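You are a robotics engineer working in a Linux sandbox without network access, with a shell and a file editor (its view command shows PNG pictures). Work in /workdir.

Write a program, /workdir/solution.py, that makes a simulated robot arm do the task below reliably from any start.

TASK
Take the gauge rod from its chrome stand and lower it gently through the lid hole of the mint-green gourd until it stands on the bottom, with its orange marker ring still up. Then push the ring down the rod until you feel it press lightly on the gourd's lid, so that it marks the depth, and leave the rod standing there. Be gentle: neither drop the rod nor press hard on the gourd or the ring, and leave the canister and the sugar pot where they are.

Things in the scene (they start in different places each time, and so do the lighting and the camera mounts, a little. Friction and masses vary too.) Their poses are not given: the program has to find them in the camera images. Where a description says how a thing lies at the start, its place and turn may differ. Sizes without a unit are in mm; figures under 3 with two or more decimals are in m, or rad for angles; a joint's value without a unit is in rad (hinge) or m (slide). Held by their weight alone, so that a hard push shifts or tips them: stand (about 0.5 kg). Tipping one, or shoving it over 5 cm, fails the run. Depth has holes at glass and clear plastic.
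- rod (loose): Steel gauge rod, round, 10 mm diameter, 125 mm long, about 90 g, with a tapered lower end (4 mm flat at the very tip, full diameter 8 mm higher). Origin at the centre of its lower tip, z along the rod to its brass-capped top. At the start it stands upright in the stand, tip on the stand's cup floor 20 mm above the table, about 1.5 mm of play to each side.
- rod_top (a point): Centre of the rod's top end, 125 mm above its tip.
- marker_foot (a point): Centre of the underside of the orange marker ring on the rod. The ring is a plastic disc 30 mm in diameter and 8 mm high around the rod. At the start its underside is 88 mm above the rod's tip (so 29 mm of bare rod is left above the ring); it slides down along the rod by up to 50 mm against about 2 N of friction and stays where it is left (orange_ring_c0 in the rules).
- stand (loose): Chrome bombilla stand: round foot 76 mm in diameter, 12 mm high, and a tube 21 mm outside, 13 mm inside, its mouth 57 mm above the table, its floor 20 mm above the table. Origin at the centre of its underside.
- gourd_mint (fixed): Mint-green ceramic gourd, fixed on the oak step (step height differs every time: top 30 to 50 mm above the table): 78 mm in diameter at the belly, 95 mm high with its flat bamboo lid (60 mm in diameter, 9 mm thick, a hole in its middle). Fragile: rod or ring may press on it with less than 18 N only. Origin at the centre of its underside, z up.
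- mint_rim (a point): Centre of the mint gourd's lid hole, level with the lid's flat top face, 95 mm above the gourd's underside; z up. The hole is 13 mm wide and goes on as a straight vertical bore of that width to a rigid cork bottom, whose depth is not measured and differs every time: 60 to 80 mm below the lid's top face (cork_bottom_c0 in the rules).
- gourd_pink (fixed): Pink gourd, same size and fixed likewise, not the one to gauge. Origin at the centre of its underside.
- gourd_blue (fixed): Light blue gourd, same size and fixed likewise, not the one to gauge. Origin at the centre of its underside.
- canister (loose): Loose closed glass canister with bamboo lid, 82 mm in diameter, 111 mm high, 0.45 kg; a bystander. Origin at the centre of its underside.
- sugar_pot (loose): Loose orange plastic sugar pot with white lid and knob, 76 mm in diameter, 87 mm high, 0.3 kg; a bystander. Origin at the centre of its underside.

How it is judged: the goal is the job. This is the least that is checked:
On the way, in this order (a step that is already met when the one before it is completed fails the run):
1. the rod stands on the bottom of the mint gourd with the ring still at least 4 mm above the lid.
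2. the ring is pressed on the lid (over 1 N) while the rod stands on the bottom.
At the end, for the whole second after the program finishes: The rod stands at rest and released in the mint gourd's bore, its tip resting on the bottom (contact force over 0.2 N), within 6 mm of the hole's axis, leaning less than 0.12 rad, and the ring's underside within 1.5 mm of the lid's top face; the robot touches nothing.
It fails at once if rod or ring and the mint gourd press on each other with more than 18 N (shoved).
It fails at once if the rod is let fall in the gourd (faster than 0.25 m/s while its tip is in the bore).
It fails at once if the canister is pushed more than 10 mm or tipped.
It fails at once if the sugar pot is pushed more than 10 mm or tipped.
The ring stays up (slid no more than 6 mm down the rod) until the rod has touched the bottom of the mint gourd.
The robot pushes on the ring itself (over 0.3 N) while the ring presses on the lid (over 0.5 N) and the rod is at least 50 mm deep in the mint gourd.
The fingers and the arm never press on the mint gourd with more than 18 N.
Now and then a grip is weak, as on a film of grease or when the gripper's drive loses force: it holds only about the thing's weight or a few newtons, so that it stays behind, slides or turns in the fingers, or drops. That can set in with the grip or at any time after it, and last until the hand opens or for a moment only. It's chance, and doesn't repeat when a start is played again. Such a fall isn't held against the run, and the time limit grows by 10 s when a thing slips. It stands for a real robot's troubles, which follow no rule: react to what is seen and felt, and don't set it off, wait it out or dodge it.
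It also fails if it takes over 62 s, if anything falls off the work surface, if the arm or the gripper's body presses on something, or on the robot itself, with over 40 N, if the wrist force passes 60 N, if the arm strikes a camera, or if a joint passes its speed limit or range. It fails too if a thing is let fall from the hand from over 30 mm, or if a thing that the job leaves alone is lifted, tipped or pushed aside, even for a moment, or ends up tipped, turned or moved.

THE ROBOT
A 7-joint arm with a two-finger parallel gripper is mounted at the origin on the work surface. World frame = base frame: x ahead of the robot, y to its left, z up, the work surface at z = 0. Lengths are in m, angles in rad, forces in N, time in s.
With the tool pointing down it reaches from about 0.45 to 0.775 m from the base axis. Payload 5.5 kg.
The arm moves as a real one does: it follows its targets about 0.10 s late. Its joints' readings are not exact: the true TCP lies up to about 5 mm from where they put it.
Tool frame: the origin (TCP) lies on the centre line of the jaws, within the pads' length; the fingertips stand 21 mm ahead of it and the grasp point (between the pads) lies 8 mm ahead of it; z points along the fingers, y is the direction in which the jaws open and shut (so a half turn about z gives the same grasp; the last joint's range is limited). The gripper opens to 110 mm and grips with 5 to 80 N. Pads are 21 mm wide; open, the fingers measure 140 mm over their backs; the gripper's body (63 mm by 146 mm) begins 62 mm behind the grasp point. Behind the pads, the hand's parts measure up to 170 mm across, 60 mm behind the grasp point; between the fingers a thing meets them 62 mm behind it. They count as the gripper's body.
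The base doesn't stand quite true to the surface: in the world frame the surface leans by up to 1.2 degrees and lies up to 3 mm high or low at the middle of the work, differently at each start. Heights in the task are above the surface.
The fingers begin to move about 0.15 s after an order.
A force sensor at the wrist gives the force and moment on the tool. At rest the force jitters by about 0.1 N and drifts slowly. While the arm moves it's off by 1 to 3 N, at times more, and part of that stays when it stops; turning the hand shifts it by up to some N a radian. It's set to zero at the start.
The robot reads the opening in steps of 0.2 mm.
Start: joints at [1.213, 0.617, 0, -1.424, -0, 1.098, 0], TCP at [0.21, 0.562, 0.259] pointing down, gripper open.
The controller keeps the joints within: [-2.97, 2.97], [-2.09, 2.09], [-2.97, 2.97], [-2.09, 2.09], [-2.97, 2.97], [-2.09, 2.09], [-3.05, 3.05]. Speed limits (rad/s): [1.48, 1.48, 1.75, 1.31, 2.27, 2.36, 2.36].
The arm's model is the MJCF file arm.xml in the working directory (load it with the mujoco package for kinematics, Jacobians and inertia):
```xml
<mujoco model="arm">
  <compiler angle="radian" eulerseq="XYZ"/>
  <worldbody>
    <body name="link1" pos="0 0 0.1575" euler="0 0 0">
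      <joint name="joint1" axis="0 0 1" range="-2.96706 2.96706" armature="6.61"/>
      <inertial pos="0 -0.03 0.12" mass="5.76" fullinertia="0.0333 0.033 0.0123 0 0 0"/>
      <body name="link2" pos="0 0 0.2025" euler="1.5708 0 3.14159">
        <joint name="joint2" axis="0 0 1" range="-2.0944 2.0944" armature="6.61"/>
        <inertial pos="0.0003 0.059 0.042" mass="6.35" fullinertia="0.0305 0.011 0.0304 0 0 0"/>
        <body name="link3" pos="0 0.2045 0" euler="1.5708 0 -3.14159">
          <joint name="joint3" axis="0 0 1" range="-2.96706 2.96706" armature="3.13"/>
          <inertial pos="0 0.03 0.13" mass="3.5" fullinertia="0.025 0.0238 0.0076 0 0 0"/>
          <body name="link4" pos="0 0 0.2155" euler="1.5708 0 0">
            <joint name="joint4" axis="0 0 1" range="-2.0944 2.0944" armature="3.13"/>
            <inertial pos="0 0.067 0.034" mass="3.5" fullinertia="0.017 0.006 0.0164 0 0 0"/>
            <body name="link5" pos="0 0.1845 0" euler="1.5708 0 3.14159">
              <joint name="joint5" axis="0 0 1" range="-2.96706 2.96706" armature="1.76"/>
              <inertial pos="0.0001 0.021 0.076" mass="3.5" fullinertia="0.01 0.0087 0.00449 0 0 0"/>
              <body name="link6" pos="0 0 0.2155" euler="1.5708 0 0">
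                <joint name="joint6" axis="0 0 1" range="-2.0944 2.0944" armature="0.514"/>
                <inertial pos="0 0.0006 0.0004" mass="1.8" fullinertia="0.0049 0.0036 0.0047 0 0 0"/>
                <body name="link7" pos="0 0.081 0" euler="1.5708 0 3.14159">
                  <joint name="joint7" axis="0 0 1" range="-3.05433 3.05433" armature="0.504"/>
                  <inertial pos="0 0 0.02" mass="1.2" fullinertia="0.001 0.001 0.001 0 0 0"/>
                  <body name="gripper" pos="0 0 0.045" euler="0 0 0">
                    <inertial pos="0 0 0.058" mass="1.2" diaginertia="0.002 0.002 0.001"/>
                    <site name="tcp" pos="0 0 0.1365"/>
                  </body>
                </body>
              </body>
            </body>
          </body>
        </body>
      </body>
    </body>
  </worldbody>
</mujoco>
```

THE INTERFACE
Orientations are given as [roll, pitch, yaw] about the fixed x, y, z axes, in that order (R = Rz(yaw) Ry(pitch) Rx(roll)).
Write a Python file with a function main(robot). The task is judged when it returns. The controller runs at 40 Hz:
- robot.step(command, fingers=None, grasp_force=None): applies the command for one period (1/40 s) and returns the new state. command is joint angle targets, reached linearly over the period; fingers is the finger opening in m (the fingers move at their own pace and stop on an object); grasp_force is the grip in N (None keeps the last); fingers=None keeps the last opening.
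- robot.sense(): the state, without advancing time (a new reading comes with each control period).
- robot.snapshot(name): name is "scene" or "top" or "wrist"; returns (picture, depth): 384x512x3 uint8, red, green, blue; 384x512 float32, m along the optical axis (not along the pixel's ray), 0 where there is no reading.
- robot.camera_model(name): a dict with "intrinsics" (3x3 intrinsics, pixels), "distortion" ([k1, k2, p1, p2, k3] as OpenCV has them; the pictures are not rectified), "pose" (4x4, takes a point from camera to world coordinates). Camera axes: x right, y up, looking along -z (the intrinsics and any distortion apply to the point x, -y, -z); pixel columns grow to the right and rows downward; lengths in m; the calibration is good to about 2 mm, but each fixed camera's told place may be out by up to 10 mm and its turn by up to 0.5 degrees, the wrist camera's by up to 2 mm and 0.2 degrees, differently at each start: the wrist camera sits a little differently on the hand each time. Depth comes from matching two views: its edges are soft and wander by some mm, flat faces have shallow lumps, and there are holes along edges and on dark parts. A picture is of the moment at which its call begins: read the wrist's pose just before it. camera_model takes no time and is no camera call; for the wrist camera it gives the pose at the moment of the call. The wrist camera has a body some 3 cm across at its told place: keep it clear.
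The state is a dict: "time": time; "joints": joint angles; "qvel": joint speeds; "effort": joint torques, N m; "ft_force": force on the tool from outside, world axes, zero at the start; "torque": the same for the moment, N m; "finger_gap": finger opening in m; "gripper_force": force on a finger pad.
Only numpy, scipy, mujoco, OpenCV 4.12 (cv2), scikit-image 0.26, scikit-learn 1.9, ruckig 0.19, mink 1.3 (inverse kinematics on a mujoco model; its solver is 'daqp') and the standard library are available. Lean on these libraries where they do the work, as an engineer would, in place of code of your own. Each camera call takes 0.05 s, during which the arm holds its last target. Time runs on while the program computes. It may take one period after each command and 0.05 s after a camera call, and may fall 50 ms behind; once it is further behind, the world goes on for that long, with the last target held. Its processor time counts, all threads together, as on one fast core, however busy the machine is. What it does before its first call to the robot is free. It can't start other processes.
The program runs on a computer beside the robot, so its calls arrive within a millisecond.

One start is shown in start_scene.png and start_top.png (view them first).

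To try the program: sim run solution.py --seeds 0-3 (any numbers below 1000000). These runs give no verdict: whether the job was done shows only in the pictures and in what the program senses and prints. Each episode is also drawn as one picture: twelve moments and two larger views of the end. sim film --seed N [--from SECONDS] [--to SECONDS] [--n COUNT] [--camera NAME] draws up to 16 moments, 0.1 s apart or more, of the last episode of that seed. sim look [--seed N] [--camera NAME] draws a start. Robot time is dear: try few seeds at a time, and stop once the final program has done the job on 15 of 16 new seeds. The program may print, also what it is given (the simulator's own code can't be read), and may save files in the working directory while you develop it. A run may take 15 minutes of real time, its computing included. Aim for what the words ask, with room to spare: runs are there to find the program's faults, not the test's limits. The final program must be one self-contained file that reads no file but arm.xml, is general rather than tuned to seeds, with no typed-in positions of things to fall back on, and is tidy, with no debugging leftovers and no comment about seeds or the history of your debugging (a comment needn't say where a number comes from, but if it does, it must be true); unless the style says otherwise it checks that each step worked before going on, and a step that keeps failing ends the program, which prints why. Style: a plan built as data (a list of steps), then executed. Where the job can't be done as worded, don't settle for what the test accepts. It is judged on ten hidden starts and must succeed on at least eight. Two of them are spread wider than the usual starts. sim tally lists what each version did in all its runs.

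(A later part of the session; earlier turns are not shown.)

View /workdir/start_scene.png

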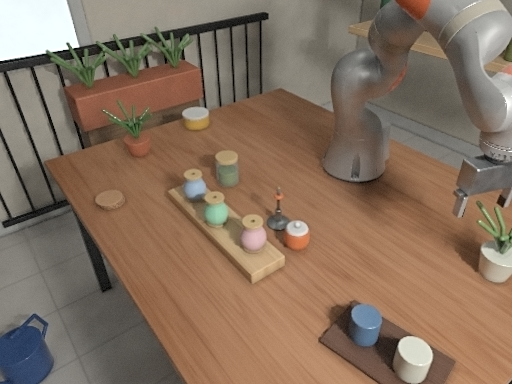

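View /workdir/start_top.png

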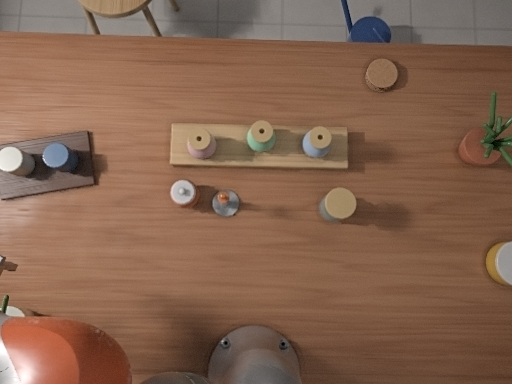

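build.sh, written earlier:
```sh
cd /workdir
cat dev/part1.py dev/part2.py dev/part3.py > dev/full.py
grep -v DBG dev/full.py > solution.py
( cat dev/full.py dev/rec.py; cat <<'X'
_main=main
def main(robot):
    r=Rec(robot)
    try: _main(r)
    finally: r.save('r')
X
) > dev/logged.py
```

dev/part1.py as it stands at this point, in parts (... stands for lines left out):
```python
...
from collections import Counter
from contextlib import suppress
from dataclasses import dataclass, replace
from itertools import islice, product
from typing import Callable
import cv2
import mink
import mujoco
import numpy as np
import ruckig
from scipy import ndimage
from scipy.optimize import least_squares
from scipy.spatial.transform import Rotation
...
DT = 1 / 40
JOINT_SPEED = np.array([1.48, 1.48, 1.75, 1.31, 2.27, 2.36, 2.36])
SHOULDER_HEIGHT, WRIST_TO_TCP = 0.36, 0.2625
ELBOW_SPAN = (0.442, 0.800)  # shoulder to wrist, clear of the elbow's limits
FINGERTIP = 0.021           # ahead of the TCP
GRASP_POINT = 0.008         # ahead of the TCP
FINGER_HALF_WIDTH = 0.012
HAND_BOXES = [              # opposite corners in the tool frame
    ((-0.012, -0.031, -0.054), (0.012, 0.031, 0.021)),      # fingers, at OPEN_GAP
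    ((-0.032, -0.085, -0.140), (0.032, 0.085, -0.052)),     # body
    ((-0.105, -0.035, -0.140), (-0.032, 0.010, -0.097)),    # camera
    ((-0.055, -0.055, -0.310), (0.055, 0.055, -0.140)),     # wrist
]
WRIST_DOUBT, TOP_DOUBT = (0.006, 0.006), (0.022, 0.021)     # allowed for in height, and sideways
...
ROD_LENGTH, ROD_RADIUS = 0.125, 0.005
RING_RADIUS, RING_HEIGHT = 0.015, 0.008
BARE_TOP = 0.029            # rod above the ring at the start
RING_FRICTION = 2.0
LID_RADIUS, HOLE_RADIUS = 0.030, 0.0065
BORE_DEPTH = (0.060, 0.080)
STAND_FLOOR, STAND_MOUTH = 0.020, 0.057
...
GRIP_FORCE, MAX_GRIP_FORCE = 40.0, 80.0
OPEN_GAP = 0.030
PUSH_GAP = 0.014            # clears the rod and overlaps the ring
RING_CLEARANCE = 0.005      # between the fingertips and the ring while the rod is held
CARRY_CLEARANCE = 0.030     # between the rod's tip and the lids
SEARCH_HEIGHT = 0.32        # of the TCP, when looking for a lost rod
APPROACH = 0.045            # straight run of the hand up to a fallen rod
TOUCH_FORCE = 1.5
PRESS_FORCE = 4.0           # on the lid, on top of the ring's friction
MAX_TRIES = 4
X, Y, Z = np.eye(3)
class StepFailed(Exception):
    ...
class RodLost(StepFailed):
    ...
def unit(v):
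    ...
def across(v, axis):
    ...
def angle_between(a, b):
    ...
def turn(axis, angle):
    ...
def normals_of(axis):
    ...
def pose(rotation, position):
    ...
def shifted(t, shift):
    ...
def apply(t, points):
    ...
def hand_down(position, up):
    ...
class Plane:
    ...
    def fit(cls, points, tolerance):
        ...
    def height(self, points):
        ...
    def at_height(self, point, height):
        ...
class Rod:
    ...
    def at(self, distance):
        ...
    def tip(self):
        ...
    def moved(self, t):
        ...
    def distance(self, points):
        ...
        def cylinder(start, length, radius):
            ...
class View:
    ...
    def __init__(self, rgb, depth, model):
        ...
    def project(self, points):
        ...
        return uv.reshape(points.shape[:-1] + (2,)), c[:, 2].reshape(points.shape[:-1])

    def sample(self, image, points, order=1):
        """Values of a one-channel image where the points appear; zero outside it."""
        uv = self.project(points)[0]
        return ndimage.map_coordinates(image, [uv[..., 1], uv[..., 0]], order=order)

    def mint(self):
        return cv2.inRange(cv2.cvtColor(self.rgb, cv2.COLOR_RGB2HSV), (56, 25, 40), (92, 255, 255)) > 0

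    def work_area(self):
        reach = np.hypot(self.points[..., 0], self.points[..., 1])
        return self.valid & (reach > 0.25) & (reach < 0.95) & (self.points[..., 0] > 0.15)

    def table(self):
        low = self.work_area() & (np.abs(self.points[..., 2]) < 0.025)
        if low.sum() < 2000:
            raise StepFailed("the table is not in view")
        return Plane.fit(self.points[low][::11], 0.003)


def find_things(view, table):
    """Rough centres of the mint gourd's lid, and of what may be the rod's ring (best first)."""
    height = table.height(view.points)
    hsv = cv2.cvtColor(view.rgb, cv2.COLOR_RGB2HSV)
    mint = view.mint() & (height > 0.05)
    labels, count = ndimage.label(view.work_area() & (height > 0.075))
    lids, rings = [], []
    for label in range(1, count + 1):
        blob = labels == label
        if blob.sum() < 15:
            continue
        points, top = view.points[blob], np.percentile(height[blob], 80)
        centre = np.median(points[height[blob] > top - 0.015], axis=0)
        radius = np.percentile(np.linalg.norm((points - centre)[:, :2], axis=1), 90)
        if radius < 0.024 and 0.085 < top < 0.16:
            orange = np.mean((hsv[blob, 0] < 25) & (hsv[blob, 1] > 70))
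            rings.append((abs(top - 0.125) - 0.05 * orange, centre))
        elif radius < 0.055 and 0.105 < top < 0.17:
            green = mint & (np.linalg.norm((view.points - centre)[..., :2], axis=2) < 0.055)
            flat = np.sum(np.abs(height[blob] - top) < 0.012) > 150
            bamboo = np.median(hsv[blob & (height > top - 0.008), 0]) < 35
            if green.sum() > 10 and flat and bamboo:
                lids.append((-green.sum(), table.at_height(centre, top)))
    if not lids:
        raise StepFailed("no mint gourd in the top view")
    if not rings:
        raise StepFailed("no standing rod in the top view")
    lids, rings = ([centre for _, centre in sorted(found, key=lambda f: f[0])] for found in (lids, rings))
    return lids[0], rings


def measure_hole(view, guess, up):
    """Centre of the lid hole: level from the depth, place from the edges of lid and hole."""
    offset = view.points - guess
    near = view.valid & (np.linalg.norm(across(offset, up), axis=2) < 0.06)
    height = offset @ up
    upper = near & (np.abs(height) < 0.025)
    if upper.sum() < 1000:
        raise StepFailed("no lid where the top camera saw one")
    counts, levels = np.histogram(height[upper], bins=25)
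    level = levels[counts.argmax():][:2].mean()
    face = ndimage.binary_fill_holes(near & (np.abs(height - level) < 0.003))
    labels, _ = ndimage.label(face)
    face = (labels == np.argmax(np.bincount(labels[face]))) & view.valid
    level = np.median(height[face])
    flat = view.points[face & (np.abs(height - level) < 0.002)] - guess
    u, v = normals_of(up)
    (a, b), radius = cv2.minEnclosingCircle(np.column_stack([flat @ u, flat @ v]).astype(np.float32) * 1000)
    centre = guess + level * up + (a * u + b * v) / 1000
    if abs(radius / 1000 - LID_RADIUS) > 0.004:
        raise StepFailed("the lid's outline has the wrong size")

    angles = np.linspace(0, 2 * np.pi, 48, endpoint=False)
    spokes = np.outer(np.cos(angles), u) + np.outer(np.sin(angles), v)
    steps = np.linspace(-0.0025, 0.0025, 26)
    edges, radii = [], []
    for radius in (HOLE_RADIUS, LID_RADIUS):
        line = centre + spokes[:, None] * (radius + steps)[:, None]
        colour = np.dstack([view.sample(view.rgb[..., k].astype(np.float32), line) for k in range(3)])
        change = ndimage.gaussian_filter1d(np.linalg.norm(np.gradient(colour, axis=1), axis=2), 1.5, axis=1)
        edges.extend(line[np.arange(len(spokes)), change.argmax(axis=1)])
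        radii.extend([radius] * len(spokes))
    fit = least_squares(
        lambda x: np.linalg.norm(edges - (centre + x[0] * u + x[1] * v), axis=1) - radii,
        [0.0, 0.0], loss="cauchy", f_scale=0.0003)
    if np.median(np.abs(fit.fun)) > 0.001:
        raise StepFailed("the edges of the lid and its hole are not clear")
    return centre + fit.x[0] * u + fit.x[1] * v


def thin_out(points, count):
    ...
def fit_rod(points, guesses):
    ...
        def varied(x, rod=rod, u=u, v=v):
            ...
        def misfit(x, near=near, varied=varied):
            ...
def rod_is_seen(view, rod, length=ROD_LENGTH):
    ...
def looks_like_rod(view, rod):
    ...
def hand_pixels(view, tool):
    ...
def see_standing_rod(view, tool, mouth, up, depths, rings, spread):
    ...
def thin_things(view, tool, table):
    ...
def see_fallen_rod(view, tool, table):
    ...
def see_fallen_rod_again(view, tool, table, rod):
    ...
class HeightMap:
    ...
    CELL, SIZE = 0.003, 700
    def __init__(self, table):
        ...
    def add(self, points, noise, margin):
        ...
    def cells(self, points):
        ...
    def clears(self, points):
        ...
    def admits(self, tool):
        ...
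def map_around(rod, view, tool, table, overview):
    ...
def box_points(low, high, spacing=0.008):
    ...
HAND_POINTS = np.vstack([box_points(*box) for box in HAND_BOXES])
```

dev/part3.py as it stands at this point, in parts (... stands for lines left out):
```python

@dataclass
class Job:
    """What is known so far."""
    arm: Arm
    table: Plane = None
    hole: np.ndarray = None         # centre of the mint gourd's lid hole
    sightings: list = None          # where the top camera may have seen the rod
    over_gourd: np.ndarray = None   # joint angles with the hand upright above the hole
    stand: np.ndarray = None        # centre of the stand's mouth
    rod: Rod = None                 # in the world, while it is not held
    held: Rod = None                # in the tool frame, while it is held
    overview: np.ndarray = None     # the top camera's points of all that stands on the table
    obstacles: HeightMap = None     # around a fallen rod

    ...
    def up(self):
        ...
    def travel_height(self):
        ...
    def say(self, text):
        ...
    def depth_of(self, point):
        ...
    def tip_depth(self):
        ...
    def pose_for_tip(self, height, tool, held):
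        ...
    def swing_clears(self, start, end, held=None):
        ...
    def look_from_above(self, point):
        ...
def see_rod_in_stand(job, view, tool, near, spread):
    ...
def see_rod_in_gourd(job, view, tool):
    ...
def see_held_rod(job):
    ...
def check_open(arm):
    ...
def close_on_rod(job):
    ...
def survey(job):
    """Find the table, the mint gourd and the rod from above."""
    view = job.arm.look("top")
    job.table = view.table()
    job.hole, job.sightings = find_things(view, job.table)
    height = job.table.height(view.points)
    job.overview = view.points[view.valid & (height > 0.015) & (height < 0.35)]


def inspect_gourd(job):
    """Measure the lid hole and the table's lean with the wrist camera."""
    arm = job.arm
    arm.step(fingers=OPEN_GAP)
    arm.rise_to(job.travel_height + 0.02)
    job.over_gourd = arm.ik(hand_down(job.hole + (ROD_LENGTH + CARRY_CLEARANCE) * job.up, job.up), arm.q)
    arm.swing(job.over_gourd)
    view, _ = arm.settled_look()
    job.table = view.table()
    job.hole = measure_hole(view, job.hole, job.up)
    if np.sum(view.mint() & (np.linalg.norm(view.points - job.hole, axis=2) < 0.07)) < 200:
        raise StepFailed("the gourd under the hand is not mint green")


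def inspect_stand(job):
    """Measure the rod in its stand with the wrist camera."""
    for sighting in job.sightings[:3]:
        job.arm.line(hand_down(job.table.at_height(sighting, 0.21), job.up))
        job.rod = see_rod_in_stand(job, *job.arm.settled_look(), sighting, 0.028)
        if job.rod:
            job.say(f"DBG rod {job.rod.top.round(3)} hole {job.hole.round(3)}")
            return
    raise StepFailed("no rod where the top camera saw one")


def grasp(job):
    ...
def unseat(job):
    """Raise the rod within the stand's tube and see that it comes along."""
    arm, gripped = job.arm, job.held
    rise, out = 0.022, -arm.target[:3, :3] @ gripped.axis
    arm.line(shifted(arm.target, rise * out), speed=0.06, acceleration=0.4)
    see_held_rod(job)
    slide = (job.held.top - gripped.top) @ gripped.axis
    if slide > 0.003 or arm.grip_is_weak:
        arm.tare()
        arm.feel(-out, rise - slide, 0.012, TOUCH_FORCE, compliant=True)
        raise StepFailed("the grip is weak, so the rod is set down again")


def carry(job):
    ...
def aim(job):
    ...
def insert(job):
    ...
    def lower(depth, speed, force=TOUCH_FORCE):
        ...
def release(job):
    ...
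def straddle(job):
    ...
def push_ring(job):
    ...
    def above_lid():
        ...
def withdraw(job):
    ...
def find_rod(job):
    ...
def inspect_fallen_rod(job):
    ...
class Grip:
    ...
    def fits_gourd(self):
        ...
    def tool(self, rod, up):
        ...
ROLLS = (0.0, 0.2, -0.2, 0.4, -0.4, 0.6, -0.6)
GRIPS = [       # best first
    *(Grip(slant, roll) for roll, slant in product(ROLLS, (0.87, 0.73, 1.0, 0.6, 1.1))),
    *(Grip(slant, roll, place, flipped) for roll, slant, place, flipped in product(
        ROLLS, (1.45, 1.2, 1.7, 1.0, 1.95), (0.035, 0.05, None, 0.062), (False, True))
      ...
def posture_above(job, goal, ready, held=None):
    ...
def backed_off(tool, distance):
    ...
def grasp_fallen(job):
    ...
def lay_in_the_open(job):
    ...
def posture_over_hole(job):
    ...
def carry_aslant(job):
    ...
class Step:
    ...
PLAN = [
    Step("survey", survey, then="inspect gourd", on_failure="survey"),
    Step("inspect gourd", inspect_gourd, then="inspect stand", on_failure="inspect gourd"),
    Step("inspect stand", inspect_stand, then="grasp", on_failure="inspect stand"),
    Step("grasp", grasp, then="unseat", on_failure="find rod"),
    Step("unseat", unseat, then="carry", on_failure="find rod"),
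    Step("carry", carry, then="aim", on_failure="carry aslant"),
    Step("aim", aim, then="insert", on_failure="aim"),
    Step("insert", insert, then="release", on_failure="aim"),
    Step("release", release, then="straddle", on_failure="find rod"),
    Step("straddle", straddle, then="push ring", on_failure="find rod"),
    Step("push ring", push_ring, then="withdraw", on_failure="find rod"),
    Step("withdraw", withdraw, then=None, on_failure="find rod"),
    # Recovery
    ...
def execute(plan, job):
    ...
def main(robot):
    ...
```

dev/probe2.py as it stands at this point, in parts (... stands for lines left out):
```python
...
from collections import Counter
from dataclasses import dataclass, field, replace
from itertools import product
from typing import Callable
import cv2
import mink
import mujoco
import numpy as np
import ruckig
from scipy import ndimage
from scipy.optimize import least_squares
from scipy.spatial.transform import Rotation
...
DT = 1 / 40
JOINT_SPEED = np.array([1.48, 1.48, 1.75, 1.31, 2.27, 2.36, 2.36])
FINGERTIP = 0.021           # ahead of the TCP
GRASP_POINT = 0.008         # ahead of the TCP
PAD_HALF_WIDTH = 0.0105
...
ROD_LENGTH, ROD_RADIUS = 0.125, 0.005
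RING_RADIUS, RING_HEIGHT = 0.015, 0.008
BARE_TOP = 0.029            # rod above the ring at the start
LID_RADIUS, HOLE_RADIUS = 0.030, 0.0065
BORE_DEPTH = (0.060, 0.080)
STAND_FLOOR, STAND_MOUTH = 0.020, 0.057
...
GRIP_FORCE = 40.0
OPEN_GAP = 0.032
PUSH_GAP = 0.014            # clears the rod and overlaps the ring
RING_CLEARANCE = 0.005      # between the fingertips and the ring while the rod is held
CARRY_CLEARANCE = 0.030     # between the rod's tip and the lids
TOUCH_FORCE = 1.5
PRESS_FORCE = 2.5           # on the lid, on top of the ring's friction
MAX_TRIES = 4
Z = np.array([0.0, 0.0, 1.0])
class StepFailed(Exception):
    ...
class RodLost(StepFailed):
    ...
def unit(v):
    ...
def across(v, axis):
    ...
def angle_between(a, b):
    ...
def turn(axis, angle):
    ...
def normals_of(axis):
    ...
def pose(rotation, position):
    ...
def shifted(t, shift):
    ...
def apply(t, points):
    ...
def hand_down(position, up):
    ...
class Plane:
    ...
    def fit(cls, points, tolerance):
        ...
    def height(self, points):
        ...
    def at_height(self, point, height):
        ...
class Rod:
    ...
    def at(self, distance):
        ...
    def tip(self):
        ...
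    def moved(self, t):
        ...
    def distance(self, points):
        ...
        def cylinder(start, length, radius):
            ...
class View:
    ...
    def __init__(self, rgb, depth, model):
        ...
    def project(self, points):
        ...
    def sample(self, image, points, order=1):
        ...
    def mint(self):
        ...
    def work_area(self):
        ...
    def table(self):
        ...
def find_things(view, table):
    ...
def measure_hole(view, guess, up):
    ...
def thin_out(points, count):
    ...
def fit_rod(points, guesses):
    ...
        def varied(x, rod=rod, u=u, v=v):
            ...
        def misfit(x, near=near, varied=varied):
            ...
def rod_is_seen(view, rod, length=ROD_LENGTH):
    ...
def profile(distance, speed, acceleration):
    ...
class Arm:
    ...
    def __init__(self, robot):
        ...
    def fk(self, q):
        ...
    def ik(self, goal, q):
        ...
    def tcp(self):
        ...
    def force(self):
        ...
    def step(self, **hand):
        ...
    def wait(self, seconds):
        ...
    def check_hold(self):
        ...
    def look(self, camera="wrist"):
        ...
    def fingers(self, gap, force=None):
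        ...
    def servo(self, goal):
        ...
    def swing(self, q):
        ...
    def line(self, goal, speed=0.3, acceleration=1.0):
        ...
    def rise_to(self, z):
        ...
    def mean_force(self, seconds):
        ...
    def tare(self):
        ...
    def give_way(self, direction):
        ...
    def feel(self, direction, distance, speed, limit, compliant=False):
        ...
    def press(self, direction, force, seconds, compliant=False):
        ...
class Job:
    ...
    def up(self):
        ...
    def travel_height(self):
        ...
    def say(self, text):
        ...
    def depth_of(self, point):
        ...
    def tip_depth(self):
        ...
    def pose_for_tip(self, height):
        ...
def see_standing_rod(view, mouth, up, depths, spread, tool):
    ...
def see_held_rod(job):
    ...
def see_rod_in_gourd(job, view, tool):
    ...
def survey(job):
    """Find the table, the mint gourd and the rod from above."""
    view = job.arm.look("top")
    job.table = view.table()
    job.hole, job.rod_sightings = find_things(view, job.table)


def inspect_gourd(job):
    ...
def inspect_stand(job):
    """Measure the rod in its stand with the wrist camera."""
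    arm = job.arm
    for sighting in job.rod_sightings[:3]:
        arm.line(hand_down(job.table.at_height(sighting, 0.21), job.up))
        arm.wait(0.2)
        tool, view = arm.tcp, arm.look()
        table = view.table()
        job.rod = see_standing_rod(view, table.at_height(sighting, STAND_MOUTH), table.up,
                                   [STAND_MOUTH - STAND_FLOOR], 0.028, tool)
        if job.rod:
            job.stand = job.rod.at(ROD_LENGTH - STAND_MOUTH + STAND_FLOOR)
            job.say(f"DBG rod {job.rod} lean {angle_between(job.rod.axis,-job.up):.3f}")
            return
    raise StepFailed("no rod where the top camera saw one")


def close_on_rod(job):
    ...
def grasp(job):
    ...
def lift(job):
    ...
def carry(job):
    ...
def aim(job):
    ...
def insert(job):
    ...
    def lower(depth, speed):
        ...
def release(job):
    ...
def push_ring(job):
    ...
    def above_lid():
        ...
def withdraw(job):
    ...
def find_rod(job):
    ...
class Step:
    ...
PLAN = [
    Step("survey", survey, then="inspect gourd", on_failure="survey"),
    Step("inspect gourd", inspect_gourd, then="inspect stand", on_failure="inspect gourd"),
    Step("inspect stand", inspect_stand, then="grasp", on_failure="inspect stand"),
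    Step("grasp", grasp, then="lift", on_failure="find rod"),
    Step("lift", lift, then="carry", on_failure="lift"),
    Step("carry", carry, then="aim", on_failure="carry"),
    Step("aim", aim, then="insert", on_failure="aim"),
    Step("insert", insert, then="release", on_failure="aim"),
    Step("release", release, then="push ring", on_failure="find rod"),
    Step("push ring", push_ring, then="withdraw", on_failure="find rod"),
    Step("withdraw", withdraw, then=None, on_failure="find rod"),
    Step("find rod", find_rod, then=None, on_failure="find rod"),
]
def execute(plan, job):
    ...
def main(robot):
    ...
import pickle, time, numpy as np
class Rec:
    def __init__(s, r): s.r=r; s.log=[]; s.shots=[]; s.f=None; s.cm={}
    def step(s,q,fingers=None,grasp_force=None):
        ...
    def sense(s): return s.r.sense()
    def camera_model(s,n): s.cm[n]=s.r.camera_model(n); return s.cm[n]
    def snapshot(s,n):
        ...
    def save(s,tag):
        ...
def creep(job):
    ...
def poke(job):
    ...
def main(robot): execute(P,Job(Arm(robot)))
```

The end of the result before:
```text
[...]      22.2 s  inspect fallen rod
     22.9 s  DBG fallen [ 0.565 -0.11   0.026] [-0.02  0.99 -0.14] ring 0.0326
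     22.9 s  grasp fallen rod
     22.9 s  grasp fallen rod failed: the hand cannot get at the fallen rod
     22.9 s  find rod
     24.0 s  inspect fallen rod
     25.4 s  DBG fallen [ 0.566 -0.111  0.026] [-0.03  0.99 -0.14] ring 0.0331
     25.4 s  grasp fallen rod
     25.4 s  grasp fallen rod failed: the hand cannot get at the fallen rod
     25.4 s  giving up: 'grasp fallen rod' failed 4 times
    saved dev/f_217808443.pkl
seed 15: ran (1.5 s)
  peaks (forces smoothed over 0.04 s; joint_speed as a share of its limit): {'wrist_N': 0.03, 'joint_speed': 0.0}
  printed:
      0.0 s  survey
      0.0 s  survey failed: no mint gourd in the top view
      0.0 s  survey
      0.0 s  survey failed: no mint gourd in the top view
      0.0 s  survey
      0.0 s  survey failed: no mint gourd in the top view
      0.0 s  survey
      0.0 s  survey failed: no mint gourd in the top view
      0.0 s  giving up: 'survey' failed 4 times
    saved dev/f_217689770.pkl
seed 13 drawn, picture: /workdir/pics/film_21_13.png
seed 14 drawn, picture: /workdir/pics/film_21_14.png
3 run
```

```bash
cd /workdir; python dev/plot.py dev/f_217808443.pkl 4.5 7.5; cat > dev/d.py <<'E'
import sys,time; sys.path.insert(0,'dev')
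from full import *
import pickle,glob
np.set_printoptions(precision=3,suppress=True,linewidth=220)
V=lambda s:View(s[3],s[4],s[2])
for f in sorted(glob.glob('dev/[rf]_*.pkl')+glob.glob('dev/p1*.pkl')):
    log,shots=pickle.load(open(f,'rb')); view=V(shots[0]); table=view.table(); height=table.height(view.points); hsv=cv2.cvtColor(view.rgb,cv2.COLOR_RGB2HSV)
    labels,count=ndimage.label(view.work_area()&(height>0.075)); print(f)
    for l in range(1,count+1):
        b=labels==l
        if b.sum()<15: continue
        p,top=view.points[b],np.percentile(height[b],80); c=np.median(p[height[b]>top-.015],0); r=np.percentile(np.linalg.norm((p-c)[:,:2],axis=1),90)
        near=(np.linalg.norm((view.points-c)[...,:2],axis=2)<.055)&(height>.05); g=near&view.mint()
        if top<.2 and (g.sum() or r<.024 or '689770' in f): print('   ',b.sum(),c,'top %.3f r %.3f'%(top,r),g.sum(),np.median(hsv[g],0) if g.sum() else '',np.sum(np.abs(height[b]-top)<.012),np.median(hsv[b&(height>top-.008),0]))
    if '689770' in f: cv2.imwrite('dev/m.png',cv2.resize(view.rgb[90:290,120:400,::-1],None,fx=4,fy=4,interpolation=0))
E
python dev/d.py 2>&1
```

View /workdir/dev/m.png

View /workdir/dev/n.png

```text
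dev/f_217248561.pkl
    661 [ 0.592 -0.158  0.136] top 0.136 r 0.035 83 [ 63.  54. 168.] 371 18.0
    45 [0.467 0.183 0.076] top 0.083 r 0.010 0  45 25.0
    108 [ 0.42  -0.006  0.116] top 0.123 r 0.017 0  63 11.0
dev/f_217262555.pkl
    640 [0.632 0.053 0.147] top 0.142 r 0.034 20 [ 56.5  47.5 137.5] 346 18.0
    90 [0.509 0.263 0.125] top 0.122 r 0.017 0  61 12.0
    46 [ 0.508 -0.005  0.085] top 0.081 r 0.010 0  46 15.0
dev/f_217325398.pkl
    590 [0.607 0.029 0.13 ] top 0.128 r 0.033 53 [ 58.  52. 115.] 345 18.0
    37 [0.49  0.233 0.078] top 0.082 r 0.009 0  37 23.0
    111 [ 0.43  -0.088  0.117] top 0.122 r 0.015 0  70 13.0
dev/f_217508800.pkl
    590 [0.607 0.029 0.13 ] top 0.128 r 0.033 53 [ 58.  52. 115.] 345 18.0
    37 [0.49  0.233 0.078] top 0.082 r 0.009 0  37 23.0
    111 [ 0.43  -0.088  0.117] top 0.122 r 0.015 0  70 13.0
dev/f_217516433.pkl
    661 [ 0.592 -0.158  0.136] top 0.136 r 0.035 83 [ 63.  54. 168.] 371 18.0
    45 [0.467 0.183 0.076] top 0.083 r 0.010 0  45 25.0
    108 [ 0.42  -0.006  0.116] top 0.123 r 0.017 0  63 11.0
dev/f_217602326.pkl
    640 [0.632 0.053 0.147] top 0.142 r 0.034 20 [ 56.5  47.5 137.5] 346 18.0
    90 [0.509 0.263 0.125] top 0.122 r 0.017 0  61 12.0
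    46 [ 0.508 -0.005  0.085] top 0.081 r 0.010 0  46 15.0
dev/f_217689770.pkl
    875 [ 0.641 -0.598  0.136] top 0.151 r 0.067 0  311 42.0
    680 [0.644 0.195 0.133] top 0.132 r 0.036 0  388 18.0
    633 [0.635 0.012 0.13 ] top 0.132 r 0.035 0  355 18.0
    606 [ 0.623 -0.104  0.127] top 0.131 r 0.034 0  340 18.0
    446 [0.559 0.54  0.091] top 0.083 r 0.031 0  446 108.0
    498 [0.546 0.66  0.092] top 0.083 r 0.033 0  498 11.0
    730 [ 0.493 -0.006  0.11 ] top 0.113 r 0.039 0  695 18.0
    35 [ 0.45  -0.232  0.073] top 0.082 r 0.009 0  35 8.0
    119 [0.423 0.22  0.117] top 0.119 r 0.019 0  64 10.0
    185 [0.187 0.579 0.192] top 0.180 r 0.052 0  47 26.0
dev/f_217793981.pkl
    640 [0.632 0.053 0.147] top 0.142 r 0.034 20 [ 56.5  47.5 137.5] 346 18.0
    90 [0.509 0.263 0.125] top 0.122 r 0.017 0  61 12.0
    46 [ 0.508 -0.005  0.085] top 0.081 r 0.010 0  46 15.0
dev/f_217808443.pkl
    670 [0.625 0.15  0.139] top 0.139 r 0.035 87 [ 60.  51. 107.] 356 18.0
    95 [ 0.454 -0.11   0.121] top 0.124 r 0.016 0  60 11.5
    42 [ 0.409 -0.221  0.083] top 0.082 r 0.009 0  42 15.0
dev/p1_215965562.pkl
    694 [0.626 0.138 0.15 ] top 0.141 r 0.036 94 [ 60.  51. 131.] 372 18.0
    41 [0.487 0.216 0.09 ] top 0.083 r 0.009 0  41 8.0
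    86 [ 0.412 -0.295  0.119] top 0.121 r 0.013 0  52 12.0
dev/p1_215968126.pkl
    600 [0.611 0.044 0.122] top 0.127 r 0.034 17 [ 56.  58. 104.] 360 19.0
    102 [ 0.482 -0.256  0.115] top 0.126 r 0.017 0  61 12.0
    49 [0.459 0.243 0.079] top 0.083 r 0.010 0  49 39.0
dev/r_216435687.pkl
    801 [ 0.641 -0.601  0.156] top 0.152 r 0.065 3 [ 56. 140.  40.] 289 45.0
    718 [ 0.604 -0.172  0.147] top 0.142 r 0.036 142 [ 66.   54.  181.5] 388 19.0
    43 [0.449 0.202 0.084] top 0.083 r 0.010 0  43 30.0
    92 [0.442 0.032 0.124] top 0.126 r 0.013 0  49 12.0
dev/r_216436666.pkl
    600 [0.673 0.106 0.131] top 0.126 r 0.033 105 [ 63.  50. 176.] 351 18.0
    113 [0.425 0.223 0.127] top 0.125 r 0.018 0  57 12.0
    45 [ 0.433 -0.14   0.084] top 0.083 r 0.010 0  45 20.0
dev/r_216436930.pkl
    694 [0.626 0.138 0.15 ] top 0.141 r 0.036 94 [ 60.  51. 131.] 372 18.0
    41 [0.487 0.216 0.09 ] top 0.083 r 0.009 0  41 8.0
    86 [ 0.412 -0.295  0.119] top 0.121 r 0.013 0  52 12.0
dev/r_216437937.pkl
    600 [0.611 0.044 0.122] top 0.127 r 0.034 17 [ 56.  58. 104.] 360 19.0
    102 [ 0.482 -0.256  0.115] top 0.126 r 0.017 0  61 12.0
    49 [0.459 0.243 0.079] top 0.083 r 0.010 0  49 39.0
```

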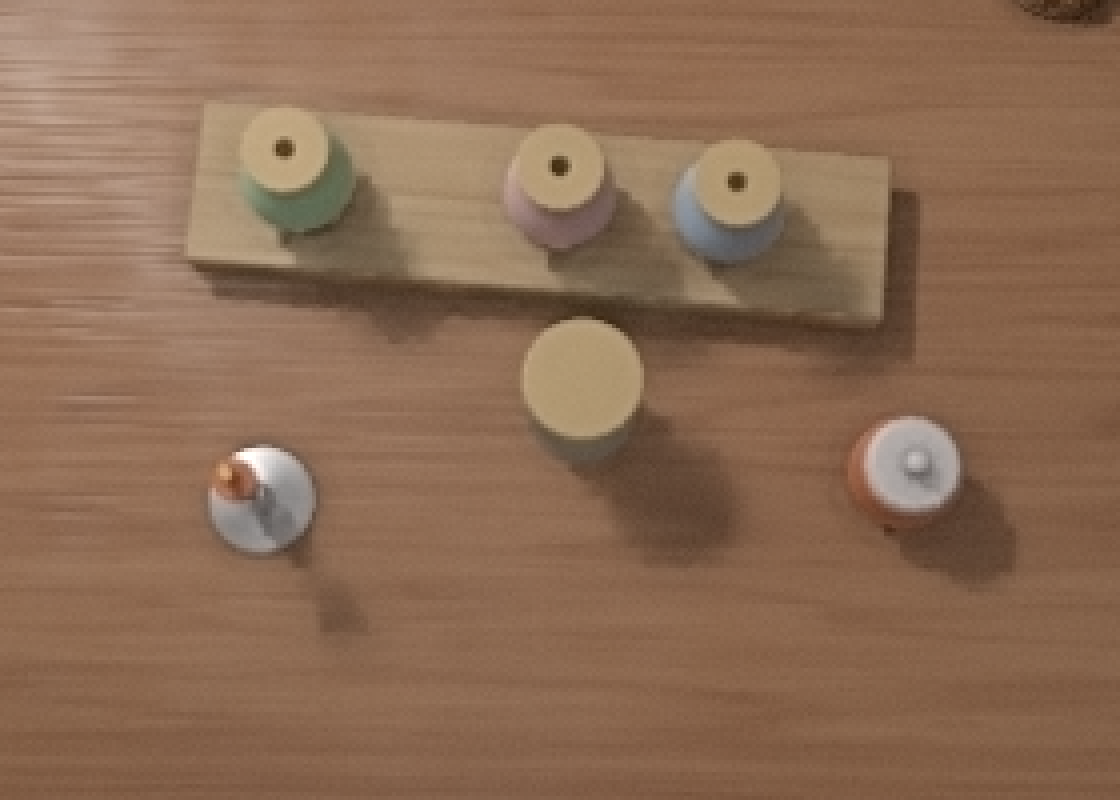

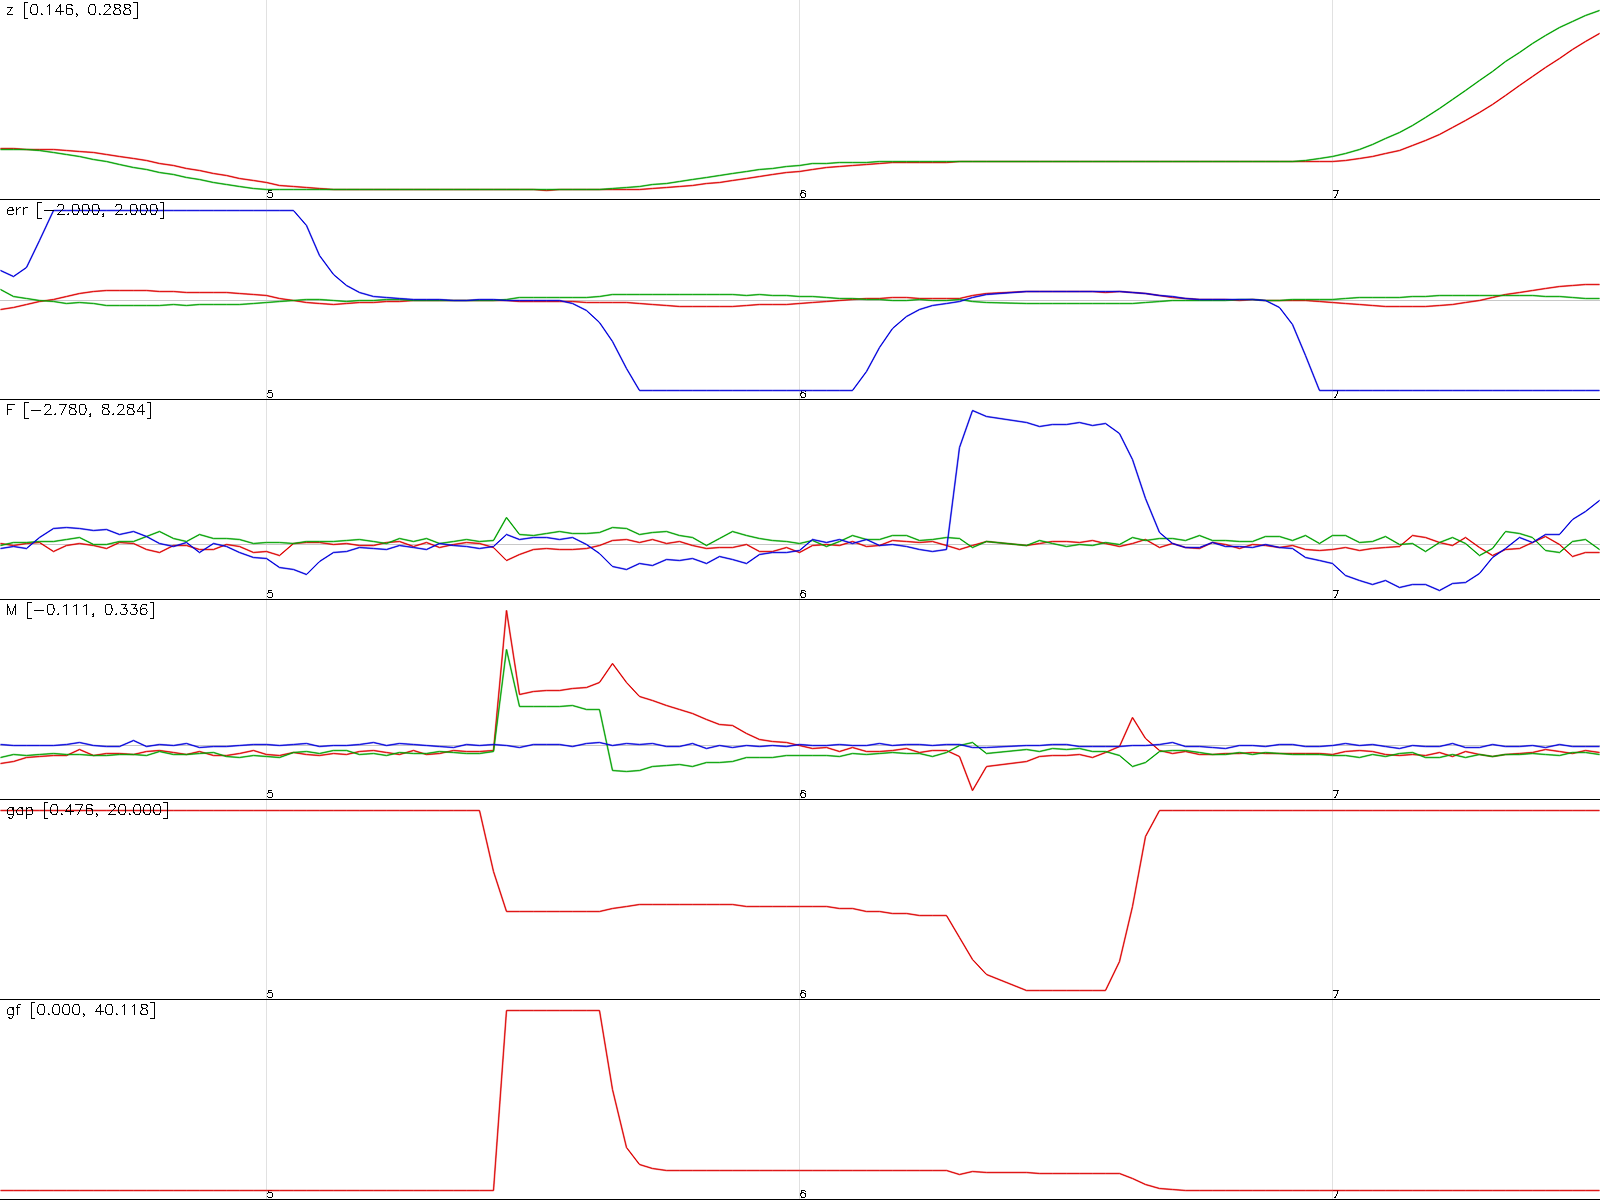

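```bash
cd /workdir; python - <<'E'
def rep(s,a,b):
    assert s.count(a)==1,(s.count(a),a); return s.replace(a,b)
s=open('dev/part1.py').read()
a=s.index("    def mint(self)"); b=s.index("    def work_area")
s=s[:a]+'''    def green(self):
        red, green, blue = np.moveaxis(self.rgb.astype(np.float32), -1, 0)
        return (green > 1.03 * red) & (green > 1.07 * blue)

'''+s[b:]
a=s.index("def find_things"); b=s.index("def measure_hole")
s=s[:a]+'''def find_things(view, table):
    """Rough centres of what may be the mint gourd's lid, and the rod's ring; likeliest first."""
    height = table.height(view.points)
    green = view.green() & view.valid & (height > 0.05)
    labels, count = ndimage.label(view.work_area() & (height > 0.075))
    lids, rings = [], []
    for label in range(1, count + 1):
        blob = labels == label
        if blob.sum() < 15:
            continue
        points, top = view.points[blob], np.percentile(height[blob], 80)
        centre = np.median(points[height[blob] > top - 0.015], axis=0)
        radius = np.percentile(np.linalg.norm((points - centre)[:, :2], axis=1), 90)
        red_top, green_top, _ = np.median(view.rgb[blob & (height > top - 0.008)], axis=0)
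        if radius < 0.026 and 0.085 < top < 0.16:
            rings.append((abs(top - 0.125) + 0.05 * (red_top < 1.1 * green_top), centre))
        elif radius < 0.048 and 0.105 < top < 0.17 and red_top > green_top:
            belly = np.sum(green & (np.linalg.norm((view.points - centre)[..., :2], axis=2) < 0.055))
            if belly > 10:
                lids.append((-belly * (1.0 if top > 0.118 else 0.2), table.at_height(centre, top)))
    if not lids:
        raise StepFailed("no mint gourd is seen")
    if not rings:
        raise StepFailed("no standing rod is seen")
    return ([centre for _, centre in sorted(found, key=lambda f: f[0])] for found in (lids, rings))


'''+s[b:]
s=s.replace("no lid where the top camera saw one","there is no lid under the hand")
open('dev/part1.py','w').write(s)
s=open('dev/part3.py').read()
s=rep(s,"    sightings: list = None          # where the top camera may have seen the rod\n","    lid_sightings: list = None      # where the top camera may have seen the mint gourd\n    rod_sightings: list = None      # and the rod\n")
s=rep(s,"job.hole, job.sightings = find","job.lid_sightings, job.rod_sightings = find")
s=s.replace("job.sightings","job.rod_sightings")
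s=rep(s,"""    arm.step(fingers=OPEN_GAP)
    arm.rise_to""","""    job.hole = job.lid_sightings.pop(0)
    job.lid_sightings.append(job.hole)      # another try takes the next one
    arm.step(fingers=OPEN_GAP)
    arm.rise_to""")
s=rep(s,"view.mint() &","view.green() &")
s=rep(s,"rise, out = 0.022,","rise, out = 0.015,")
open('dev/part3.py','w').write(s)
E
sh dev/build.sh; cat > dev/d.py <<'E'
import sys,time; sys.path.insert(0,'dev')
from full import *
import pickle,glob
np.set_printoptions(precision=3,suppress=True,linewidth=220)
V=lambda s:View(s[3],s[4],s[2])
for f in sorted(glob.glob('dev/[rf]_*.pkl')+glob.glob('dev/p1*.pkl')):
    log,shots=pickle.load(open(f,'rb')); v=V(shots[0]); L,R=find_things(v,v.table()); W=[s for s in shots if s[0]=='wrist']
    g=lambda v,c,r:np.sum(v.green()&v.valid&(np.linalg.norm(v.points-c,axis=2)<r))
    print(f,L,R,g(v,L[0],.07),W and g(V(W[0]),L[0],.07))
E
python dev/d.py; rm pics/look_*; for s in $(seq 100 123); do sim look --seed $s --camera top; done >/dev/null; python - <<'E'
import cv2,glob,numpy as np
I=[]
for f in sorted(glob.glob('/workdir/pics/look_*')):
    c=cv2.imread(f)[80:300,90:430].copy(); b,g,r=np.moveaxis(c.astype(float),-1,0); c[(g>1.03*r)&(g>1.07*b)]=(0,255,0); I.append(c)
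cv2.imwrite('/workdir/dev/m.png',np.vstack([np.hstack(I[i:i+4]) for i in range(0,24,4)]))
E
```

View /workdir/dev/m.png

```text
dev/f_217248561.pkl [array([ 0.592, -0.158,  0.137])] [array([ 0.42 , -0.006,  0.116])] 204 1372
dev/f_217262555.pkl [array([0.632, 0.053, 0.148])] [array([0.509, 0.263, 0.125])] 163 1431
dev/f_217325398.pkl [array([0.607, 0.029, 0.131])] [array([ 0.43 , -0.088,  0.117])] 178 1598
dev/f_217508800.pkl [array([0.607, 0.029, 0.131])] [array([ 0.43 , -0.088,  0.117])] 178 1597
dev/f_217516433.pkl [array([ 0.592, -0.158,  0.137])] [array([ 0.42 , -0.006,  0.116])] 204 1362
dev/f_217602326.pkl [array([0.632, 0.053, 0.148])] [array([0.509, 0.263, 0.125])] 163 1430
dev/f_217689770.pkl [array([0.644, 0.195, 0.134])] [array([0.423, 0.22 , 0.117])] 158 []
dev/f_217793981.pkl [array([0.632, 0.053, 0.148])] [array([0.509, 0.263, 0.125])] 163 1430
dev/f_217808443.pkl [array([0.625, 0.15 , 0.14 ])] [array([ 0.454, -0.11 ,  0.121])] 197 1595
dev/p1_215965562.pkl [array([0.626, 0.138, 0.151])] [array([ 0.412, -0.295,  0.119])] 222 1561
dev/p1_215968126.pkl [array([0.611, 0.044, 0.123])] [array([ 0.482, -0.256,  0.115])] 178 1205
dev/r_216435687.pkl [array([ 0.604, -0.172,  0.148])] [array([0.442, 0.032, 0.124])] 255 1452
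dev/r_216436666.pkl [array([0.673, 0.106, 0.133])] [array([0.425, 0.223, 0.127])] 206 1563
dev/r_216436930.pkl [array([0.626, 0.138, 0.151])] [array([ 0.412, -0.295,  0.119])] 222 1562
dev/r_216437937.pkl [array([0.611, 0.044, 0.123])] [array([ 0.482, -0.256,  0.115])] 178 1462
```

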